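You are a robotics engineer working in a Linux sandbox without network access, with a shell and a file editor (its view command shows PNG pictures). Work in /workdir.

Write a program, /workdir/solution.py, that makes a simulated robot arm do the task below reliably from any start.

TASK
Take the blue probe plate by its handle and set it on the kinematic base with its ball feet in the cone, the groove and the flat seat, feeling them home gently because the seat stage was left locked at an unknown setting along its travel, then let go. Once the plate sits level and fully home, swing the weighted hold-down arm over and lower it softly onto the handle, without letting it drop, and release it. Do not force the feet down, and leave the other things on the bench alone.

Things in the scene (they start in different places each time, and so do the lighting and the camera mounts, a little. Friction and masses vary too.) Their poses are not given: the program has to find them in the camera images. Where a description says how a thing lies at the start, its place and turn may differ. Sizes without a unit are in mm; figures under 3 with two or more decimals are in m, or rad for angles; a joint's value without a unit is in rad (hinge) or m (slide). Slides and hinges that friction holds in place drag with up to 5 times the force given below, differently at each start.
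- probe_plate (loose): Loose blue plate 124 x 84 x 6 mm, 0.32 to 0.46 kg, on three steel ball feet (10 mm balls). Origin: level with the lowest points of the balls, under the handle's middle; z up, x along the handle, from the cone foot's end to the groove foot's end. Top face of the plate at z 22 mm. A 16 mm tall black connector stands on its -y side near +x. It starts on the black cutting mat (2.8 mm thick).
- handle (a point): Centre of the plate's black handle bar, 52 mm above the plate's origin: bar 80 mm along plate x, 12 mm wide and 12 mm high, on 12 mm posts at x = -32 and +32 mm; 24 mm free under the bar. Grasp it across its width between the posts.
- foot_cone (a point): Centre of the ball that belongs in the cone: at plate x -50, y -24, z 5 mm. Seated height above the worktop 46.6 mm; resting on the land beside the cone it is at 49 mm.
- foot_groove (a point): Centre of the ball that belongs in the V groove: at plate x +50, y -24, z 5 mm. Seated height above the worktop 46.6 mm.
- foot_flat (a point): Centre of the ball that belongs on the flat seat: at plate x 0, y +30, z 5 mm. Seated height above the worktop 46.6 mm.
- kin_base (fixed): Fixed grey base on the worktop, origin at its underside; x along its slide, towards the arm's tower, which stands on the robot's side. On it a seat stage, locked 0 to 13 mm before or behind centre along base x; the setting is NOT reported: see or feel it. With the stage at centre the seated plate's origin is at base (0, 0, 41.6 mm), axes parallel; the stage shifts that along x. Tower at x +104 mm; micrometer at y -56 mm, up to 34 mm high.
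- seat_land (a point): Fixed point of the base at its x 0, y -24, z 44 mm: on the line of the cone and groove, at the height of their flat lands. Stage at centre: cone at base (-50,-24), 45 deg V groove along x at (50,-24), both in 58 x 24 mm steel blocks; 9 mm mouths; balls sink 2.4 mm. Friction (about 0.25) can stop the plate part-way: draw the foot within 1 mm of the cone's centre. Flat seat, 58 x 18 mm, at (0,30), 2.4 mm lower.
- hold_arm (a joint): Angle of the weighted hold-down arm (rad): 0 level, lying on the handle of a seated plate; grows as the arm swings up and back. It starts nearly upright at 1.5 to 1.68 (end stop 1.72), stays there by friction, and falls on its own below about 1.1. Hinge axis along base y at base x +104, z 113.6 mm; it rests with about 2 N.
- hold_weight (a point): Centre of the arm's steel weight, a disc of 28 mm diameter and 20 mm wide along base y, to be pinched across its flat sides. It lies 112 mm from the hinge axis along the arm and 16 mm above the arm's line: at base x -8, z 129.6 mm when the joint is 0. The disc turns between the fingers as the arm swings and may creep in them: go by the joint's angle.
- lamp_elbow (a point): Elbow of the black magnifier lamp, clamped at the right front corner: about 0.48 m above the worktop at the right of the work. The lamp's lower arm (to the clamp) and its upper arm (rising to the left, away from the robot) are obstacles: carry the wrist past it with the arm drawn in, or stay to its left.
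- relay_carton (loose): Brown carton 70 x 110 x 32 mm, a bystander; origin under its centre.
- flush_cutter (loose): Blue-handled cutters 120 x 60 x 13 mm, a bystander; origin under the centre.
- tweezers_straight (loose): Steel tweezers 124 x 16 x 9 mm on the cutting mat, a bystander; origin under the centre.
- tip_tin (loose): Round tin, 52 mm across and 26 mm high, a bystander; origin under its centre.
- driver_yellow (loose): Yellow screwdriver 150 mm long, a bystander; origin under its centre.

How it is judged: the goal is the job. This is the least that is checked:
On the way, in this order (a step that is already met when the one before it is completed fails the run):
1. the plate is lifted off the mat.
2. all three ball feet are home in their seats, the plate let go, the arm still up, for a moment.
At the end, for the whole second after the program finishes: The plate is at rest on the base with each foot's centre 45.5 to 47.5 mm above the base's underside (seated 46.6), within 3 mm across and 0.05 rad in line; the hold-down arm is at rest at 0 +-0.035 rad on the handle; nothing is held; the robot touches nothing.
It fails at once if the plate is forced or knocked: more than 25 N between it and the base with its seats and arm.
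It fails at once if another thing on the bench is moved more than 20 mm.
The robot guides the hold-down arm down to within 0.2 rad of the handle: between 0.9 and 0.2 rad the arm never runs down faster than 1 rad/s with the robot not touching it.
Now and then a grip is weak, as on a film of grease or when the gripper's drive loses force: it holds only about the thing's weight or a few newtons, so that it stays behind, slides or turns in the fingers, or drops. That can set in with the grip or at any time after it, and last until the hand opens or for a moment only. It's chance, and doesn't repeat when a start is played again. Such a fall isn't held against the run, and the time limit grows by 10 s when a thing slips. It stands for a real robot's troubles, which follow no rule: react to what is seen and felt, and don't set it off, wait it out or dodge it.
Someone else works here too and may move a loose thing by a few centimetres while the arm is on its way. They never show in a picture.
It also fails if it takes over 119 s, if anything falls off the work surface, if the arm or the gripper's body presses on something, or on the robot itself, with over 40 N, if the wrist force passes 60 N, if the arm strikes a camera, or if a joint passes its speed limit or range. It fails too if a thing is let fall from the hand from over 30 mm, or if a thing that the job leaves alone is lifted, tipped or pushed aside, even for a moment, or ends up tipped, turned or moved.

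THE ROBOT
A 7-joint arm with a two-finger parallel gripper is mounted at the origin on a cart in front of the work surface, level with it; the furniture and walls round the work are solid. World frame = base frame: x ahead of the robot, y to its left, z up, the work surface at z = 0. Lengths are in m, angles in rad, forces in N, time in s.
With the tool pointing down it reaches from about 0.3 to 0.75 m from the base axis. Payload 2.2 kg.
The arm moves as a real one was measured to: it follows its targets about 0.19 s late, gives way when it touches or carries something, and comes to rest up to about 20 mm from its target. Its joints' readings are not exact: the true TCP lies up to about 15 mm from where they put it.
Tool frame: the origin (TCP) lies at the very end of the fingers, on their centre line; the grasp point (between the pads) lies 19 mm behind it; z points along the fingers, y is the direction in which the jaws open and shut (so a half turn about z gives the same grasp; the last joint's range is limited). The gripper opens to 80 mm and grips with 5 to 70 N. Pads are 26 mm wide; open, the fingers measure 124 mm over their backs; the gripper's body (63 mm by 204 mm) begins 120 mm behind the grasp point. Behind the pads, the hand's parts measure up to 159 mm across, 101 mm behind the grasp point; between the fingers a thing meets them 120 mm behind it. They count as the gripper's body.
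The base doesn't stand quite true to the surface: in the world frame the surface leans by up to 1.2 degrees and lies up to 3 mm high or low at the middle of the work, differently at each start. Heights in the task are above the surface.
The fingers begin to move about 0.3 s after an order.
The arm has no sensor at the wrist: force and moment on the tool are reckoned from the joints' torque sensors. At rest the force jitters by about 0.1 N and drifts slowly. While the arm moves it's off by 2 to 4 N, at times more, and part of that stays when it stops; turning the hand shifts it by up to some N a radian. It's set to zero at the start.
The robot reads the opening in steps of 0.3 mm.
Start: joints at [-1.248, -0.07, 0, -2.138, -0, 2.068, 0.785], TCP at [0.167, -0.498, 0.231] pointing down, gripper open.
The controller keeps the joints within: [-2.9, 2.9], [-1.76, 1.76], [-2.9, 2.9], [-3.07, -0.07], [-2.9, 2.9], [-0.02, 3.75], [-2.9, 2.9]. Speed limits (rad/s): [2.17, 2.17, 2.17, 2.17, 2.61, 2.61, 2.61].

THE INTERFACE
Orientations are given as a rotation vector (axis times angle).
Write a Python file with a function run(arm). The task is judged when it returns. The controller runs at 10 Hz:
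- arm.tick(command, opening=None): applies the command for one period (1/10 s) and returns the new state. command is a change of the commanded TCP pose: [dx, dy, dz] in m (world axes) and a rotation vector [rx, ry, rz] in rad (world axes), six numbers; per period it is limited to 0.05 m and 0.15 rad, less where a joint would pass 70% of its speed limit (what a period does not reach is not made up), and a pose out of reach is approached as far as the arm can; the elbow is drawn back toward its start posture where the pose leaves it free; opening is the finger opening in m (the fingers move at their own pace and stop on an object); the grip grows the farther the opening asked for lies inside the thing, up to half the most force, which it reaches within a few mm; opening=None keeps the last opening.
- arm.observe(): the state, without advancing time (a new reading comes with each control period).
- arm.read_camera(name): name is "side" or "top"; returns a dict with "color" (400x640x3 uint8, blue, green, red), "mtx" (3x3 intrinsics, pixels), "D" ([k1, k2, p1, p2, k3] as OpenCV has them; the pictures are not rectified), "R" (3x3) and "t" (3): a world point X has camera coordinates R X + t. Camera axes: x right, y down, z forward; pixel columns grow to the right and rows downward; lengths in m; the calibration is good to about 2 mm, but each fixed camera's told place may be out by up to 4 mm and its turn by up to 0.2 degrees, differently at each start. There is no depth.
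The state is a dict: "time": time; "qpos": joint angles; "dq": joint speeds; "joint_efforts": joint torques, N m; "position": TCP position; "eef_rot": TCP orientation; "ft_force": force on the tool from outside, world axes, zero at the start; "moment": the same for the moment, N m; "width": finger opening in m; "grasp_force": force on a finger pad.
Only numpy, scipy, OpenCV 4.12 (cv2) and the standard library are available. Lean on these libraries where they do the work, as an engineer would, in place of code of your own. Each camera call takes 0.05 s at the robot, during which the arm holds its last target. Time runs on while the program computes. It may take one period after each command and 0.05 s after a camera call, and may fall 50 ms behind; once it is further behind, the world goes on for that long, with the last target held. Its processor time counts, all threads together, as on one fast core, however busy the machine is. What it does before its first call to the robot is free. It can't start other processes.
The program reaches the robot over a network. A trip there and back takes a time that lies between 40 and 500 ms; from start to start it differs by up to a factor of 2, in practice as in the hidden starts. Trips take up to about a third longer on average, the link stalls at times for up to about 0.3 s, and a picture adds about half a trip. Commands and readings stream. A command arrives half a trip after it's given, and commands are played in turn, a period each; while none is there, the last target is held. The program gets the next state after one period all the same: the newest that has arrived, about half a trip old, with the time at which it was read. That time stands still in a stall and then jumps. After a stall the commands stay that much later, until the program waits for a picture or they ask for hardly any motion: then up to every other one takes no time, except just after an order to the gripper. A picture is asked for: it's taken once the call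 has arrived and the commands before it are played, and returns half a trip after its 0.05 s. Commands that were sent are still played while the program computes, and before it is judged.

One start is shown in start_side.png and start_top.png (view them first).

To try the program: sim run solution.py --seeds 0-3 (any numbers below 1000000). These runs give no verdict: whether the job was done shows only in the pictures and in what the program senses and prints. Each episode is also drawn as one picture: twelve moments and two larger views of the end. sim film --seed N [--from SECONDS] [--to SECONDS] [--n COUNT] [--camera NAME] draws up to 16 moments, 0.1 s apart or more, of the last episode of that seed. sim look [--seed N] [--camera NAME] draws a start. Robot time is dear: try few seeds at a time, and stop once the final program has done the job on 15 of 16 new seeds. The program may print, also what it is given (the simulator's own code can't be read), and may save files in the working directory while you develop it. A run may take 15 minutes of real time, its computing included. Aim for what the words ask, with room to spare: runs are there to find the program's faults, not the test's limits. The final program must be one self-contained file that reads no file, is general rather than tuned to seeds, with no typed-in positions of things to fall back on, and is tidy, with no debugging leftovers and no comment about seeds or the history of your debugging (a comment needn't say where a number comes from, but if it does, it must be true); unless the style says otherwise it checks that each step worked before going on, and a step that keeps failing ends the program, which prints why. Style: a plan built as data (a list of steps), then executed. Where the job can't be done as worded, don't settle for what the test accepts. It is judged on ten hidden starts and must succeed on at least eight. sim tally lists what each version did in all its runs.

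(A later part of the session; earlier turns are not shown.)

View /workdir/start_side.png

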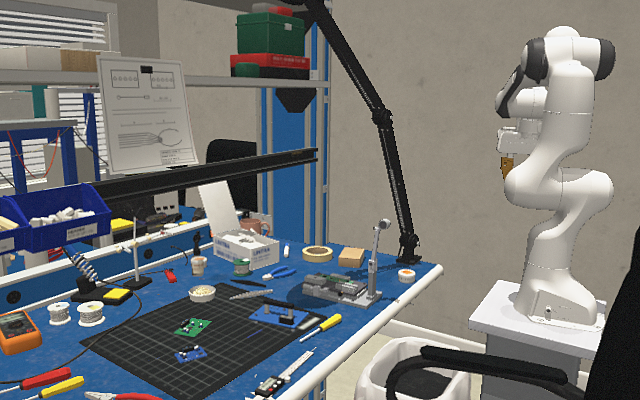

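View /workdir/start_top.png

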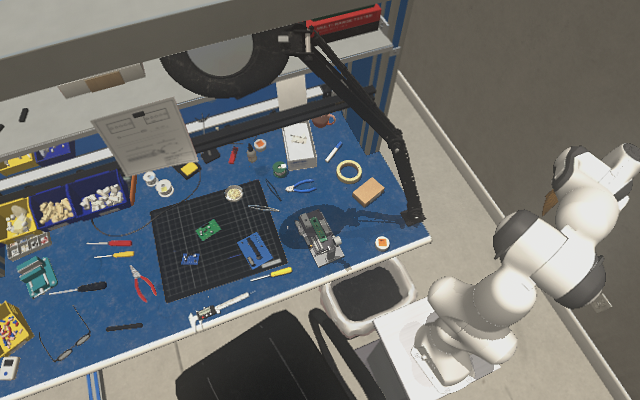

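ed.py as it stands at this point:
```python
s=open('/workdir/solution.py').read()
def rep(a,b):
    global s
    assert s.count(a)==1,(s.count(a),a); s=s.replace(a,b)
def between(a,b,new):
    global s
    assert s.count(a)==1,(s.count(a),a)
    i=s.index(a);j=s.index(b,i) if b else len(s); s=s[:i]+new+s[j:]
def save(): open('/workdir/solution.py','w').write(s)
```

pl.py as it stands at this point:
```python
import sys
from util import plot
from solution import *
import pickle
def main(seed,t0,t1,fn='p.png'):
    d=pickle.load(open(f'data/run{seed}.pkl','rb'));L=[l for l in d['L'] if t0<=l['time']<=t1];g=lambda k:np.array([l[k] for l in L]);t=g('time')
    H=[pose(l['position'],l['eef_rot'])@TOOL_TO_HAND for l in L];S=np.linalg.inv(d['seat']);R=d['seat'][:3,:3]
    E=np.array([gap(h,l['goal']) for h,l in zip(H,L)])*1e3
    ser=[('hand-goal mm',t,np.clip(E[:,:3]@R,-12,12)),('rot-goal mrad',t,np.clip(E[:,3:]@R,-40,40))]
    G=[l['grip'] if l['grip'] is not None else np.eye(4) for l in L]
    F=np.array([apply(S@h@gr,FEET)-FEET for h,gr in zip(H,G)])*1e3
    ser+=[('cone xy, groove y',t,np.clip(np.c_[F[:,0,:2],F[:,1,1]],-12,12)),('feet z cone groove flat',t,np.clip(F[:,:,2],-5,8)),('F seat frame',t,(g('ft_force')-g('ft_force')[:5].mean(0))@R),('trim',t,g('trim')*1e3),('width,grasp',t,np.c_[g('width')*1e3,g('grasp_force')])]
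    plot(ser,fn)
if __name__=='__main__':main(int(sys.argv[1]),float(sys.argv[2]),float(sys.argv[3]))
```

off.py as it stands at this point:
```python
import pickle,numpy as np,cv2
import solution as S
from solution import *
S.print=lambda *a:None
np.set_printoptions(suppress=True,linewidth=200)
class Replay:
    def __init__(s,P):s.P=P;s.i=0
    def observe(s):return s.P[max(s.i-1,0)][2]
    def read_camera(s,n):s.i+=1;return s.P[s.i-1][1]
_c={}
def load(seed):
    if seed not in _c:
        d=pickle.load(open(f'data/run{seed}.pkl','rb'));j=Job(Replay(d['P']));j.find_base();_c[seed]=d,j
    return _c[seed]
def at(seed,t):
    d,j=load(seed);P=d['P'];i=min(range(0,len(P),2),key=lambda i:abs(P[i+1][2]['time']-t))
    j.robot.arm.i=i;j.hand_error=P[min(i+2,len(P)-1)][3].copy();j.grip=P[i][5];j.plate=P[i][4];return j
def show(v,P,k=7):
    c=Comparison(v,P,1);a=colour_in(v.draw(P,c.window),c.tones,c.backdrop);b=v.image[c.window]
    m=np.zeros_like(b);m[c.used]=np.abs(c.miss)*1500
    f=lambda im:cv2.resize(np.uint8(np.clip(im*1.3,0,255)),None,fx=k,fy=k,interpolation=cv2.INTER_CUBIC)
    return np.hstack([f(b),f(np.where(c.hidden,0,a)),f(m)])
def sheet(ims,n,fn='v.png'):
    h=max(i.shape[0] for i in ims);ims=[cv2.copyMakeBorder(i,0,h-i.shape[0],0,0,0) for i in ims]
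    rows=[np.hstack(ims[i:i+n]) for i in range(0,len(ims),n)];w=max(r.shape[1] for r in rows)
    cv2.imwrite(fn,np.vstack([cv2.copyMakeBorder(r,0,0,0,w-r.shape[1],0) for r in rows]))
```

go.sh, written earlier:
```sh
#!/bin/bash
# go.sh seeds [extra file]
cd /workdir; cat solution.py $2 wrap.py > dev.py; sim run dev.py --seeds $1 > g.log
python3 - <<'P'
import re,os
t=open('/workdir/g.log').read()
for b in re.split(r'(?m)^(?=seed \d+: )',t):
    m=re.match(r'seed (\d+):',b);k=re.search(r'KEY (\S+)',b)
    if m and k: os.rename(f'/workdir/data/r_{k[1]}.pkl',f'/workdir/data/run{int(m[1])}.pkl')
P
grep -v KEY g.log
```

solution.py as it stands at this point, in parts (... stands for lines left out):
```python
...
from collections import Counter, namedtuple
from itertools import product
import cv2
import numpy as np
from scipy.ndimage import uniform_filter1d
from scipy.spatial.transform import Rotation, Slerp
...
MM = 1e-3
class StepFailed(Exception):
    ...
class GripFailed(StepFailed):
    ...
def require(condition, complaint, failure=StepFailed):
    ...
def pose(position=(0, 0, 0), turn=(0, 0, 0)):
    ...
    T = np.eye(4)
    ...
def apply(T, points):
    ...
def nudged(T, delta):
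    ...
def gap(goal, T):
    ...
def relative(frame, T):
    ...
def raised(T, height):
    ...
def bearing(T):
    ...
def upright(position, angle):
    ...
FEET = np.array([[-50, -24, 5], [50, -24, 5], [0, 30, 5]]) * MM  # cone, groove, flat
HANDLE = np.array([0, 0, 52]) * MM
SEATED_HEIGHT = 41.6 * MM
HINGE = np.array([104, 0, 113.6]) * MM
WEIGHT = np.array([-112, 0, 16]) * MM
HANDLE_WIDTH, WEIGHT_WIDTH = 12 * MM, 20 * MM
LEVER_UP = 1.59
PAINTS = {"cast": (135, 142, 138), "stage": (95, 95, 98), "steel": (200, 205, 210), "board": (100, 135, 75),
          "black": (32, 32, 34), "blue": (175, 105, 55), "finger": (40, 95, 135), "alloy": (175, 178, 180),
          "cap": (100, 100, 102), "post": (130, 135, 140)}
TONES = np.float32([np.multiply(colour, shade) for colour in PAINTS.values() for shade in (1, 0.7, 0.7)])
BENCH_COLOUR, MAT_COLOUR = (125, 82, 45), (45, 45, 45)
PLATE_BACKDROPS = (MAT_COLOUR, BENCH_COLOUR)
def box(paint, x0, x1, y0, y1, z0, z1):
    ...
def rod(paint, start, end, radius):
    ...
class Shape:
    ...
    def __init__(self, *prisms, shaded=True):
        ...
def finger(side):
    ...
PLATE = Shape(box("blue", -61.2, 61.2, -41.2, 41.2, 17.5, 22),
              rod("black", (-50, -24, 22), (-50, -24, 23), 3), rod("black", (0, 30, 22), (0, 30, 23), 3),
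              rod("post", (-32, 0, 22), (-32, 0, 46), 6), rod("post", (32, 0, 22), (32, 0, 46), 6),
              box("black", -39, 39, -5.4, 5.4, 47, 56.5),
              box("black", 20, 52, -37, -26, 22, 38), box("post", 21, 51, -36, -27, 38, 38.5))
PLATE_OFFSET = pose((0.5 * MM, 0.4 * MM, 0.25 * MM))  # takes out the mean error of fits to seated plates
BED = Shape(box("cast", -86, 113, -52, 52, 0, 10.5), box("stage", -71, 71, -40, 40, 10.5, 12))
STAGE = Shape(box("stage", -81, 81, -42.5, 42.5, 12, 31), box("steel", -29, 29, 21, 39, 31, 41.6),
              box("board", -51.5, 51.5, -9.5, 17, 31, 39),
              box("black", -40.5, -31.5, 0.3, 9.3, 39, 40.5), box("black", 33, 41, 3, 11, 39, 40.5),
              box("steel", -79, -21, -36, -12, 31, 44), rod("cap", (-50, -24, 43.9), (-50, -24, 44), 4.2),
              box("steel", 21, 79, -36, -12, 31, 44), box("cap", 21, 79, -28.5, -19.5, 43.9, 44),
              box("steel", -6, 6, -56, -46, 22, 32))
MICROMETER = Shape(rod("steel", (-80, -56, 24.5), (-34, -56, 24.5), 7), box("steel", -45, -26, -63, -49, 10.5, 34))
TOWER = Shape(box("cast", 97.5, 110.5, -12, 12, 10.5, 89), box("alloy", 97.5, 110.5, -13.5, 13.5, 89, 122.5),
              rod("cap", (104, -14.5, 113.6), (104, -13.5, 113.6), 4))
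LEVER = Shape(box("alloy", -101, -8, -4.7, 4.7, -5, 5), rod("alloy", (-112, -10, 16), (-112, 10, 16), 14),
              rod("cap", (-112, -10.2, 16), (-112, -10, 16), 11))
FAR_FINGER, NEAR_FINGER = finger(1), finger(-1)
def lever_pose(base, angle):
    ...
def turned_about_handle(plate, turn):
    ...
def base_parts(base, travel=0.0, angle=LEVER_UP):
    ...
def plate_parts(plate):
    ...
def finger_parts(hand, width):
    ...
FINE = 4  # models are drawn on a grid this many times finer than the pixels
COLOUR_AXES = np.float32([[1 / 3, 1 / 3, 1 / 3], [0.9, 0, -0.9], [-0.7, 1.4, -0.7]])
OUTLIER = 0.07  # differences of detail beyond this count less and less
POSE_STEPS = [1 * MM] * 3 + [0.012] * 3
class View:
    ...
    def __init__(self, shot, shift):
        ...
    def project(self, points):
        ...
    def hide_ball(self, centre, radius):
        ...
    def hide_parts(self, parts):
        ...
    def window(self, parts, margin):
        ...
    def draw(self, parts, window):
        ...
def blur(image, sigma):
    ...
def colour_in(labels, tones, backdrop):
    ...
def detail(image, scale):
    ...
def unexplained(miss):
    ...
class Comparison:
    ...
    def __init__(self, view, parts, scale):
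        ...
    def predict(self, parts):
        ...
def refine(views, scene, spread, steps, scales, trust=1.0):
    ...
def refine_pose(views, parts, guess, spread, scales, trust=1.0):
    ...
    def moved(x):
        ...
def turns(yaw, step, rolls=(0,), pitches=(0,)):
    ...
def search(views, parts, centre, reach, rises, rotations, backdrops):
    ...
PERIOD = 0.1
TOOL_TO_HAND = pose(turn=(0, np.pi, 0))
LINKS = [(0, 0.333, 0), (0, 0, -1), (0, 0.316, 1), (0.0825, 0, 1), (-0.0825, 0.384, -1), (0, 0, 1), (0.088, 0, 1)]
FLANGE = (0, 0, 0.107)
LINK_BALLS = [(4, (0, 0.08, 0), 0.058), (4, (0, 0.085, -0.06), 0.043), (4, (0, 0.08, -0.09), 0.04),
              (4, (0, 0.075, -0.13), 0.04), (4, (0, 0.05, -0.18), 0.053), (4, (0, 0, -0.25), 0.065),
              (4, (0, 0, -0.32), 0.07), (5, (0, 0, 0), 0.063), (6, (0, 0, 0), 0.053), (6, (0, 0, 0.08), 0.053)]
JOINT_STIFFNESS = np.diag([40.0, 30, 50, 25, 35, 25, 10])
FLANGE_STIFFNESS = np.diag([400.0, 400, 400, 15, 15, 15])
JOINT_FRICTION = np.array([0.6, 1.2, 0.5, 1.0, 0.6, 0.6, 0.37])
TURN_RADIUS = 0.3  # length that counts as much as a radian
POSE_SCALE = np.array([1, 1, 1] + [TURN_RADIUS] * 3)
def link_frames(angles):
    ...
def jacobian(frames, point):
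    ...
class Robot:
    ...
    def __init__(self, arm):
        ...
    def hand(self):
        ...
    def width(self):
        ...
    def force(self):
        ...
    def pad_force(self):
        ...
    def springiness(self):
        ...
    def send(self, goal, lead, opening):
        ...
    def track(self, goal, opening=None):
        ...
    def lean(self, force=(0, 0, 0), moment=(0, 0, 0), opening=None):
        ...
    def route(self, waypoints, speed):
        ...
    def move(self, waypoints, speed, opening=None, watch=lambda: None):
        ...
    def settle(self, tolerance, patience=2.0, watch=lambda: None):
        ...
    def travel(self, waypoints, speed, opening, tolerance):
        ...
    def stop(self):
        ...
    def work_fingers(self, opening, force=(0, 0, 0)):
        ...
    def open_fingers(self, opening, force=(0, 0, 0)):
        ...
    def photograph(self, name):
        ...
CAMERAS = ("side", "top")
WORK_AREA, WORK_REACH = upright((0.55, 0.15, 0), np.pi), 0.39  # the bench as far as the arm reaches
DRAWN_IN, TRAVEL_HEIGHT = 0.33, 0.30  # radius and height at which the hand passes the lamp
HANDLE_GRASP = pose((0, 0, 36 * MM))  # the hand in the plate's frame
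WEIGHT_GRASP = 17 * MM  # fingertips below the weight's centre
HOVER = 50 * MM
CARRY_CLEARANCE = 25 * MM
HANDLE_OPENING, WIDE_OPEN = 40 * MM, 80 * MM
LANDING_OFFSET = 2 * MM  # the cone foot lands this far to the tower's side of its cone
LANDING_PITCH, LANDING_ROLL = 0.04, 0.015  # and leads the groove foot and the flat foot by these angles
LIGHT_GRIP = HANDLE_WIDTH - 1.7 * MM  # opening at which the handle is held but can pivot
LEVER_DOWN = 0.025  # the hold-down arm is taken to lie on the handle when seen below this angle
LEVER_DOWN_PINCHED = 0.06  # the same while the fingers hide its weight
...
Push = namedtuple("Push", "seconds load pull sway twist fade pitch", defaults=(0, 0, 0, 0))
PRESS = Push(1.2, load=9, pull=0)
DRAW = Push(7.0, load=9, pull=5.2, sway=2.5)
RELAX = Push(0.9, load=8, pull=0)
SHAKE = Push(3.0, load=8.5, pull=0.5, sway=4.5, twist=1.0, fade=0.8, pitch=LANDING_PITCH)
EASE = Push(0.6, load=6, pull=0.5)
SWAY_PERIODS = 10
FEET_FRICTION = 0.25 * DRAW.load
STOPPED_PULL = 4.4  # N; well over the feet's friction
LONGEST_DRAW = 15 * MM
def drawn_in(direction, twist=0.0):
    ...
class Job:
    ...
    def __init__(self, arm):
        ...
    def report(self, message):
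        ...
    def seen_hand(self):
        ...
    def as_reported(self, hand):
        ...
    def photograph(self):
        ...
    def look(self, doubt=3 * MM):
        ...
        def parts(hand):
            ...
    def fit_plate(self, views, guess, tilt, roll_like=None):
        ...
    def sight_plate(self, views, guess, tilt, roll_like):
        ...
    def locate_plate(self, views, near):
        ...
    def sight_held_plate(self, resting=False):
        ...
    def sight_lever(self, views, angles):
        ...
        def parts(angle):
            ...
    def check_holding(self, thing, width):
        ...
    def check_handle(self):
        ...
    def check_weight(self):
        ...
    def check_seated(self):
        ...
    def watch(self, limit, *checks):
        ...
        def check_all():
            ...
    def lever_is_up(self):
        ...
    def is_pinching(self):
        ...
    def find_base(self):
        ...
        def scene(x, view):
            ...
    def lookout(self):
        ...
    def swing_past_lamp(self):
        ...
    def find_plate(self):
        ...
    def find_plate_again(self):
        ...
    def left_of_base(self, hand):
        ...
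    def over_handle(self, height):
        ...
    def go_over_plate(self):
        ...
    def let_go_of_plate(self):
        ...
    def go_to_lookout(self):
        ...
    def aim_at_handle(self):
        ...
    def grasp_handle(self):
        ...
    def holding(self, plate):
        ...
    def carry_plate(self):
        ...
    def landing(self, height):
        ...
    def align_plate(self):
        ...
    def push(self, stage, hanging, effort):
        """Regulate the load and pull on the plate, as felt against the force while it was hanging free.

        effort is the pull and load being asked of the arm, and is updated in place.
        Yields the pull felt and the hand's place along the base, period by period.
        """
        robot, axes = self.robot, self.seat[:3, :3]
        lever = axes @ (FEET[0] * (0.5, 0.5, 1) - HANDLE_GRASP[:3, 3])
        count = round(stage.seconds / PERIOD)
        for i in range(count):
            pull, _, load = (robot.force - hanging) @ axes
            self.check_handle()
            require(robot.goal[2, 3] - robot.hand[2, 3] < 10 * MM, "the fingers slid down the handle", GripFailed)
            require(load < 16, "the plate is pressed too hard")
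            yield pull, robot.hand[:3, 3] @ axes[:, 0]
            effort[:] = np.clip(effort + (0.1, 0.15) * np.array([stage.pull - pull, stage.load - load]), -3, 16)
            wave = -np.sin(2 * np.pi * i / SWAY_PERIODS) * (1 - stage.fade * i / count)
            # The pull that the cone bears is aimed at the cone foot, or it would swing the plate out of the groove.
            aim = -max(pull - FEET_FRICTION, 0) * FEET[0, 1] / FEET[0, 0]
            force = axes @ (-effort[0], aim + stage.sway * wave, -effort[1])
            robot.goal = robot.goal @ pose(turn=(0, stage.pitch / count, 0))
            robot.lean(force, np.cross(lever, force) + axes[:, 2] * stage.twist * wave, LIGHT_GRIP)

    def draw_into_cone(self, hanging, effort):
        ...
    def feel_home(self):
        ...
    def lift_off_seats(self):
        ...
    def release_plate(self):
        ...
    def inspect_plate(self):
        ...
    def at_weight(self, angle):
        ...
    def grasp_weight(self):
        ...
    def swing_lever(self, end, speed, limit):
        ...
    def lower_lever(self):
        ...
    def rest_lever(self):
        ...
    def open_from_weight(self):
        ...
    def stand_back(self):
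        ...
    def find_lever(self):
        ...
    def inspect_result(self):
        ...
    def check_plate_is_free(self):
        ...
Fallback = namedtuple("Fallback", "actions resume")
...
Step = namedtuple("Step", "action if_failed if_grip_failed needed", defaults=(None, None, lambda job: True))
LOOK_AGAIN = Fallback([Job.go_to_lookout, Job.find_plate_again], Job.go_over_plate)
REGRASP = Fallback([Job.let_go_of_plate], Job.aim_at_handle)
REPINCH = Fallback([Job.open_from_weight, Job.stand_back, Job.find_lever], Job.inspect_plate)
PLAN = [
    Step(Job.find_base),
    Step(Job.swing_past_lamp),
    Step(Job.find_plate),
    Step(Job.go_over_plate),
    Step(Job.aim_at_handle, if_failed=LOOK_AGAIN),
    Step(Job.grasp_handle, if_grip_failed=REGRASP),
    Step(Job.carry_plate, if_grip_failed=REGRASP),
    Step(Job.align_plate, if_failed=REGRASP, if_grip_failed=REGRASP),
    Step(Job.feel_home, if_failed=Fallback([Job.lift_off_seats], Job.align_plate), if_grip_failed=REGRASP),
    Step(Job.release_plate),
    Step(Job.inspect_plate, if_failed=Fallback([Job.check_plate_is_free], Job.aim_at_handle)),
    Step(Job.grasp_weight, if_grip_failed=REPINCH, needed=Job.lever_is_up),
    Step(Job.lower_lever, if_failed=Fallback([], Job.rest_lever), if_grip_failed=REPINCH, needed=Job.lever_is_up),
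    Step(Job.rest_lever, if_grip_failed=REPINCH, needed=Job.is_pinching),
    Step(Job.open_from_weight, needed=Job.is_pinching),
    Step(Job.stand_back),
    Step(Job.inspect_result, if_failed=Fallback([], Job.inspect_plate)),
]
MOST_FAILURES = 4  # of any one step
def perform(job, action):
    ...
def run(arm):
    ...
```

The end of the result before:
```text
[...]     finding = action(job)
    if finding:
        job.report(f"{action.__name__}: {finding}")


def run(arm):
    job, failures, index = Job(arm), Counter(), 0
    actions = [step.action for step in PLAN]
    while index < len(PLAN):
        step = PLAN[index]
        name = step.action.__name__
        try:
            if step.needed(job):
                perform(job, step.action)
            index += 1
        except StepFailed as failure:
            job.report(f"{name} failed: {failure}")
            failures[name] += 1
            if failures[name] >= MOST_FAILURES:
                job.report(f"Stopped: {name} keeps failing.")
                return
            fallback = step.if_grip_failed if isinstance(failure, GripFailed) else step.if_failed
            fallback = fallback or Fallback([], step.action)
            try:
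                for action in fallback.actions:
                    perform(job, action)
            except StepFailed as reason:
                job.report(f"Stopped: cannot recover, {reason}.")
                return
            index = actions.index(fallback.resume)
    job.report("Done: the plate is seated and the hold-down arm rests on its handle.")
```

```bash
cd /workdir && python3 - <<'E'
from ed import rep,save
rep('        lever = axes @ (FEET[0] * (0.5, 0.5, 1) - HANDLE_GRASP[:3, 3])\n','        offset = axes @ (FEET[0] * (0.5, 0.5, 1) - HANDLE_GRASP[:3, 3])  # the force acts halfway to the cone foot\n')
rep('np.cross(lever, force)','np.cross(offset, force)')
save()
E
awk 'length>120{print FILENAME": "FNR}' solution.py; sim run solution.py --seeds 1000-1003 | tee f1.log
```

```text
seed 1000: ran (63.78 s, 3.08 s of it while the program computed)
  peaks (forces smoothed over 0.04 s; joint_speed as a share of its limit): {'wrist_N': 8.22, 'joint_speed': 0.51}; upsets: ['probe_plate was moved 30 mm at 8.5 s']
  printed:
     36.1 s  feel_home: cone and groove feet +0.1, -0.1 mm high, 0.6 mm aside
     40.4 s  inspect_plate: cone and groove feet +0.1, -0.2 mm high, 0.9 mm aside; hold-down arm at 1.541 rad
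     62.2 s  inspect_result: cone and groove feet +0.1, -0.2 mm high, 0.6 mm aside; hold-down arm at -0.013 rad
     62.2 s  Done: the plate is seated and the hold-down arm rests on its handle.
seed 1001: ran (68.9 s, 3.27 s of it while the program computed)
  peaks (forces smoothed over 0.04 s; joint_speed as a share of its limit): {'wrist_N': 8.13, 'joint_speed': 0.5}; upsets: ['probe_plate was moved 31 mm at 10.3 s']
  printed:
     41.4 s  feel_home: cone and groove feet -1.1, -0.0 mm high, 0.1 mm aside
     45.9 s  inspect_plate: cone and groove feet -0.7, +0.1 mm high, 0.7 mm aside; hold-down arm at 1.538 rad
     67.3 s  inspect_result: cone and groove feet -0.8, +0.2 mm high, 0.7 mm aside; hold-down arm at -0.006 rad
     67.3 s  Done: the plate is seated and the hold-down arm rests on its handle.
seed 1002: ran (64.77 s, 3.12 s of it while the program computed)
  peaks (forces smoothed over 0.04 s; joint_speed as a share of its limit): {'wrist_N': 9.73, 'joint_speed': 0.51}
  printed:
     35.0 s  feel_home: cone and groove feet +0.5, -0.5 mm high, 0.8 mm aside
     39.6 s  inspect_plate: cone and groove feet +0.4, -0.4 mm high, 0.6 mm aside; hold-down arm at 1.603 rad
     63.2 s  inspect_result: cone and groove feet +0.5, -0.6 mm high, 0.4 mm aside; hold-down arm at -0.008 rad
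     63.2 s  Done: the plate is seated and the hold-down arm rests on its handle.
seed 1003: ran (71.94 s, 4.46 s of it while the program computed)
  peaks (forces smoothed over 0.04 s; joint_speed as a share of its limit): {'wrist_N': 8.0, 'joint_speed': 0.5}; upsets: ['probe_plate was moved 34 mm at 8.6 s']
  printed:
     42.7 s  feel_home: cone and groove feet -1.0, -0.5 mm high, 1.5 mm aside
     47.1 s  inspect_plate: cone and groove feet -0.9, -0.2 mm high, 0.5 mm aside; hold-down arm at 1.638 rad
     70.4 s  inspect_result: cone and groove feet -0.9, -0.3 mm high, 0.8 mm aside; hold-down arm at -0.011 rad
     70.4 s  Done: the plate is seated and the hold-down arm rests on its handle.
seed 1000 drawn, picture: /workdir/pics/film_91_1000.png
seed 1001 drawn, picture: /workdir/pics/film_91_1001.png
seed 1002 drawn, picture: /workdir/pics/film_91_1002.png
seed 1003 drawn, picture: /workdir/pics/film_91_1003.png
4 run
```

View /workdir/pics/film_91_1003.png

```bash
cd /workdir && sim run solution.py --seeds 1004-1007 | tee f2.log
```

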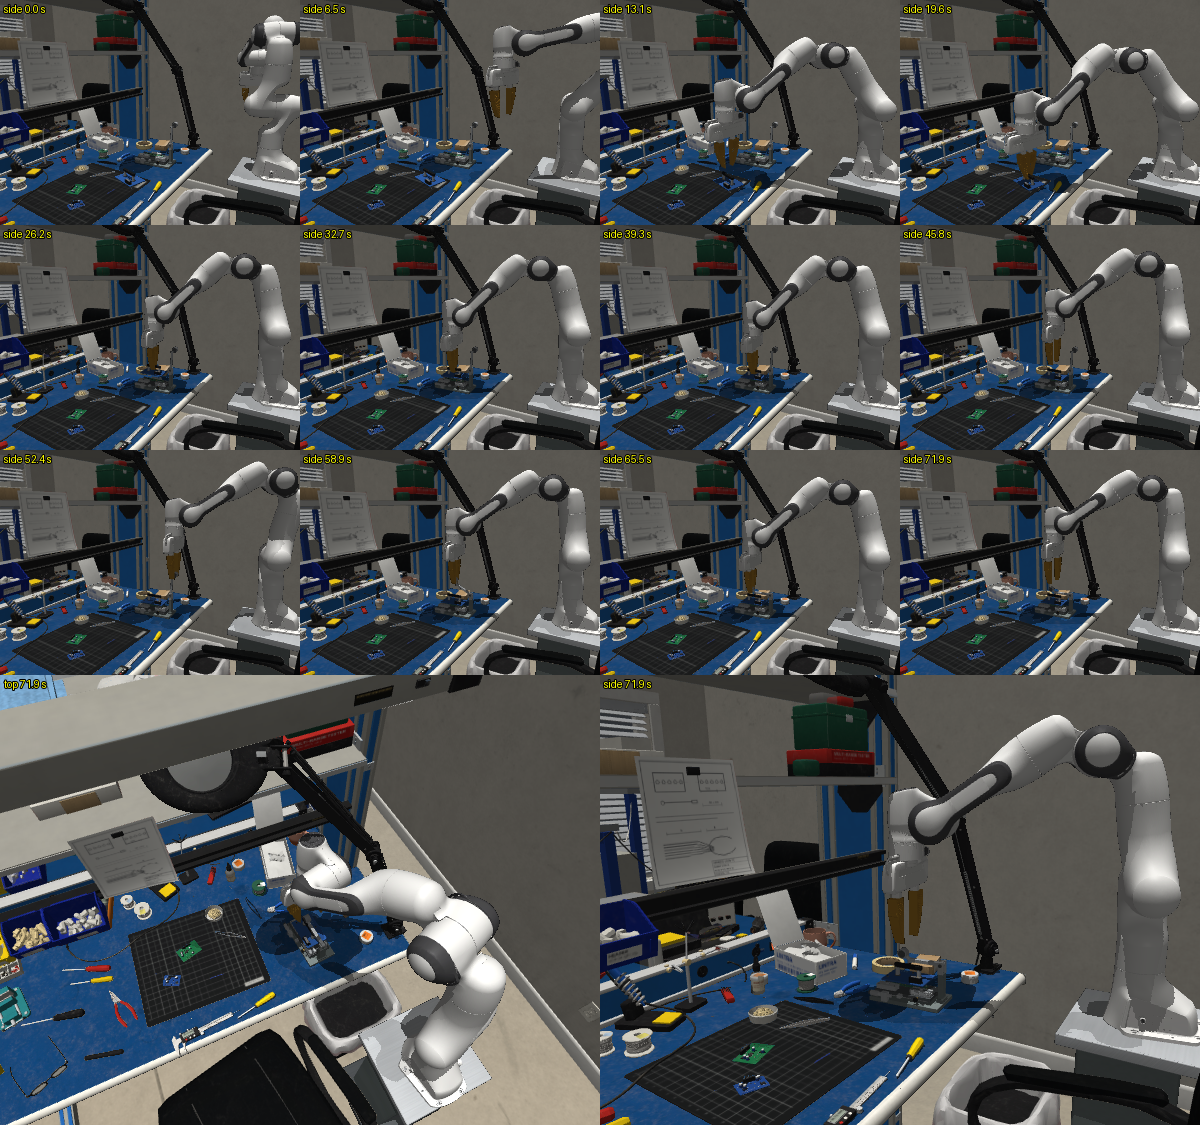

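```text
seed 1004: ran (62.2 s, 3.42 s of it while the program computed)
  peaks (forces smoothed over 0.04 s; joint_speed as a share of its limit): {'wrist_N': 10.22, 'joint_speed': 0.51}; upsets: ['probe_plate was moved 32 mm at 8.2 s']
  printed:
     34.8 s  feel_home: cone and groove feet +0.6, -0.2 mm high, 1.6 mm aside
     39.0 s  inspect_plate: cone and groove feet +0.3, -0.5 mm high, 1.2 mm aside; hold-down arm at 1.653 rad
     60.7 s  inspect_result: cone and groove feet -0.3, -0.8 mm high, 0.5 mm aside; hold-down arm at -0.015 rad
     60.7 s  Done: the plate is seated and the hold-down arm rests on its handle.
seed 1005: ran (68.58 s, 4.29 s of it while the program computed)
  peaks (forces smoothed over 0.04 s; joint_speed as a share of its limit): {'wrist_N': 9.09, 'joint_speed': 0.5}
  printed:
     38.8 s  feel_home: cone and groove feet -0.3, -0.2 mm high, 0.4 mm aside
     43.3 s  inspect_plate: cone and groove feet -0.5, -0.2 mm high, 0.4 mm aside; hold-down arm at 1.672 rad
     67.0 s  inspect_result: cone and groove feet -0.6, -0.2 mm high, 0.6 mm aside; hold-down arm at -0.015 rad
     67.0 s  Done: the plate is seated and the hold-down arm rests on its handle.
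seed 1006: ran (64.84 s, 3.46 s of it while the program computed)
  peaks (forces smoothed over 0.04 s; joint_speed as a share of its limit): {'wrist_N': 9.13, 'joint_speed': 0.51}; upsets: ['probe_plate was moved 27 mm at 8.6 s']
  printed:
     38.0 s  feel_home: cone and groove feet +1.1, -0.1 mm high, 1.1 mm aside
     42.2 s  inspect_plate: cone and groove feet +0.8, +0.0 mm high, 1.0 mm aside; hold-down arm at 1.560 rad
     63.3 s  inspect_result: cone and groove feet +0.8, -0.2 mm high, 0.9 mm aside; hold-down arm at -0.012 rad
     63.3 s  Done: the plate is seated and the hold-down arm rests on its handle.
seed 1007: ran (66.56 s, 3.12 s of it while the program computed)
  peaks (forces smoothed over 0.04 s; joint_speed as a share of its limit): {'wrist_N': 7.79, 'joint_speed': 0.5}; upsets: ['probe_plate was moved 19 mm at 8.8 s']
  printed:
     37.2 s  feel_home: cone and groove feet +0.1, +0.0 mm high, 1.6 mm aside
     41.8 s  inspect_plate: cone and groove feet +0.2, -0.1 mm high, 0.6 mm aside; hold-down arm at 1.667 rad
     65.0 s  inspect_result: cone and groove feet +0.2, -0.4 mm high, 0.1 mm aside; hold-down arm at -0.009 rad
     65.0 s  Done: the plate is seated and the hold-down arm rests on its handle.
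seed 1004 drawn, picture: /workdir/pics/film_95_1004.png
seed 1005 drawn, picture: /workdir/pics/film_95_1005.png
seed 1006 drawn, picture: /workdir/pics/film_95_1006.png
seed 1007 drawn, picture: /workdir/pics/film_95_1007.png
4 run
```

```bash
cd /workdir && sim run solution.py --seeds 1008-1011 | tee f3.log
```

```text
seed 1008: ran (61.98 s, 3.06 s of it while the program computed)
  peaks (forces smoothed over 0.04 s; joint_speed as a share of its limit): {'wrist_N': 8.98, 'joint_speed': 0.51}; upsets: ['probe_plate was moved 19 mm at 8.2 s']
  printed:
     34.5 s  feel_home: cone and groove feet -0.5, -0.3 mm high, 0.8 mm aside
     38.7 s  inspect_plate: cone and groove feet -0.2, -0.4 mm high, 0.9 mm aside; hold-down arm at 1.663 rad
     60.4 s  inspect_result: cone and groove feet -0.3, -0.2 mm high, 0.9 mm aside; hold-down arm at -0.017 rad
     60.4 s  Done: the plate is seated and the hold-down arm rests on its handle.
seed 1009: ran (104.85 s, 4.38 s of it while the program computed)
  peaks (forces smoothed over 0.04 s; joint_speed as a share of its limit): {'wrist_N': 10.14, 'joint_speed': 0.5}; upsets: ['probe_plate was moved 32 mm at 9.7 s']
  printed:
     43.8 s  feel_home: cone and groove feet +0.9, -0.4 mm high, 1.5 mm aside
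     48.8 s  inspect_plate failed: the plate is not home, cone and groove feet +1.8, -0.2 mm high, 2.6 mm aside
     74.1 s  feel_home: cone and groove feet +1.1, -0.5 mm high, 1.5 mm aside
     79.0 s  inspect_plate: cone and groove feet +1.6, -0.2 mm high, 2.2 mm aside; hold-down arm at 1.610 rad
    103.2 s  inspect_result: cone and groove feet +1.2, -0.3 mm high, 2.0 mm aside; hold-down arm at -0.011 rad
    103.2 s  Done: the plate is seated and the hold-down arm rests on its handle.
seed 1010: ran (78.13 s, 3.38 s of it while the program computed)
  peaks (forces smoothed over 0.04 s; joint_speed as a share of its limit): {'wrist_N': 11.3, 'joint_speed': 0.5}
  printed:
     17.6 s  grasp_handle failed: the grip on the handle is weak
     48.5 s  feel_home: cone and groove feet -0.0, -0.2 mm high, 1.3 mm aside
     53.1 s  inspect_plate: cone and groove feet -0.5, -0.3 mm high, 0.9 mm aside; hold-down arm at 1.638 rad
     76.5 s  inspect_result: cone and groove feet -0.6, -0.3 mm high, 0.4 mm aside; hold-down arm at -0.015 rad
     76.5 s  Done: the plate is seated and the hold-down arm rests on its handle.
seed 1011: ran (66.61 s, 3.38 s of it while the program computed)
  peaks (forces smoothed over 0.04 s; joint_speed as a share of its limit): {'wrist_N': 11.51, 'joint_speed': 0.5}; upsets: ['probe_plate was moved 32 mm at 8.7 s']
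  printed:
     38.7 s  feel_home: cone and groove feet -1.0, +0.4 mm high, 0.4 mm aside
     42.7 s  inspect_plate: cone and groove feet -0.2, +0.2 mm high, 0.6 mm aside; hold-down arm at 1.574 rad
     65.1 s  inspect_result: cone and groove feet +0.3, +0.1 mm high, 0.6 mm aside; hold-down arm at -0.015 rad
     65.1 s  Done: the plate is seated and the hold-down arm rests on its handle.
seed 1008 drawn, picture: /workdir/pics/film_99_1008.png
seed 1009 drawn, picture: /workdir/pics/film_99_1009.png
seed 1010 drawn, picture: /workdir/pics/film_99_1010.png
seed 1011 drawn, picture: /workdir/pics/film_99_1011.png
4 run
```

```bash
cd /workdir && ./go.sh 1009 | grep -vE " -- "; cat sh.py
```

```text
seed 1009: ran (73.71 s, 3.37 s of it while the program computed)
  peaks (forces smoothed over 0.04 s; joint_speed as a share of its limit): {'wrist_N': 9.46, 'joint_speed': 0.5}; upsets: ['probe_plate was moved 32 mm at 9.7 s']
  printed:
    7.6 plate [  12.9 -248.8  -38.8   14.1   -2.3 -478.4] 0.84
    13.2 plate [  34.1 -226.1  -38.7   10.     2.2 -470.8] 0.87
    16.3 plate [  34.1 -226.3  -38.7    8.     3.4 -471. ] 0.86
    27.3 plate [  5.4  -5.   26.5 -17.8 -15.3 -10.4] 0.84
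    31.0 plate [  1.3  -0.7  12.   16.  -34.8  14.7] 0.82
    43.6 plate [-0.3 -1.   0.3 -0.1 13.1 12.9] 0.87
    43.6  43.4 s  feel_home: cone and groove feet +1.0, -0.4 mm high, 1.6 mm aside
    48.4 lever 1.609
    48.5 plate [-0.4 -1.4  0.7  0.  19.5 17.6] 0.85
    48.5  48.4 s  inspect_plate: cone and groove feet +1.7, -0.3 mm high, 2.3 mm aside; hold-down arm at 1.609 rad
    62.2 lever 0.158
    67.3 lever -0.024
    72.2 lever -0.011
    72.3 plate [-0.5 -1.   0.4  0.  17.4 20.5] 0.83
    72.3  72.1 s  inspect_result: cone and groove feet +1.3, -0.5 mm high, 2.0 mm aside; hold-down arm at -0.011 rad
    72.3  72.1 s  Done: the plate is seated and the hold-down arm rests on its handle.
seed 1009 drawn, picture: /workdir/pics/film_100_1009.png
1 run
import sys,pickle,cv2,numpy as np
from solution import *
def main(seed,idx,k=5):
    d=pickle.load(open(f'data/run{seed}.pkl','rb'));P=d['P'];ims=[]
    for i in idx:
        col=[]
        for n,p,s,*_ in P[2*i:2*i+2]:
            v=View(p,0);u=v.project(s['position']-(0,0,.02))[0].astype(int);im=cv2.copyMakeBorder(p['color'],99,99,99,99,0)[u[1]+99-45:u[1]+99+45,u[0]+99-48:u[0]+99+48]
            im=cv2.resize(im,None,fx=k,fy=k,interpolation=cv2.INTER_CUBIC);cv2.putText(im,'%.1f'%s['time'],(5,20),0,.7,(0,255,255),2);col.append(im)
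        ims.append(np.vstack(col))
    ims+=[ims[0]*0]*(-len(ims)%4)
    cv2.imwrite('v.png',np.vstack([np.hstack(ims[i:i+4]) for i in range(0,len(ims),4)]))
if __name__=='__main__':main(int(sys.argv[1]),[int(a) for a in sys.argv[2:]])
```

```bash
cd /workdir && python3 pl.py 1009 31 48 && cat > o9.py <<'E'
from off import *
d,j=load(1009);ims=[]
vs=[View(d['P'][i][1],j.shifts[i]) for i in (0,1)]
print('shifts',j.shifts)
for v in vs: ims.append(show(v,base_parts(j.base,relative(j.base,j.seat)[0],j.lever_angle),5))
j=at(1009,48.2);views=j.look();p,a=j.fit_plate(views,j.plate,.03,j.seat);print(relative(j.seat,p)*1e3,a)
for v in views: ims.append(show(v,plate_parts(p),7))
sheet(ims,1)
E
python3 o9.py
```

View /workdir/p.png

View /workdir/v.png

```text
shifts [[ 0.16434074  0.78470022]
 [-0.07945019  0.1277255 ]]
[-0.37582534 -1.38613255  0.71914204  0.03405899 19.45920634 17.55565271] 0.8494255437570459
```

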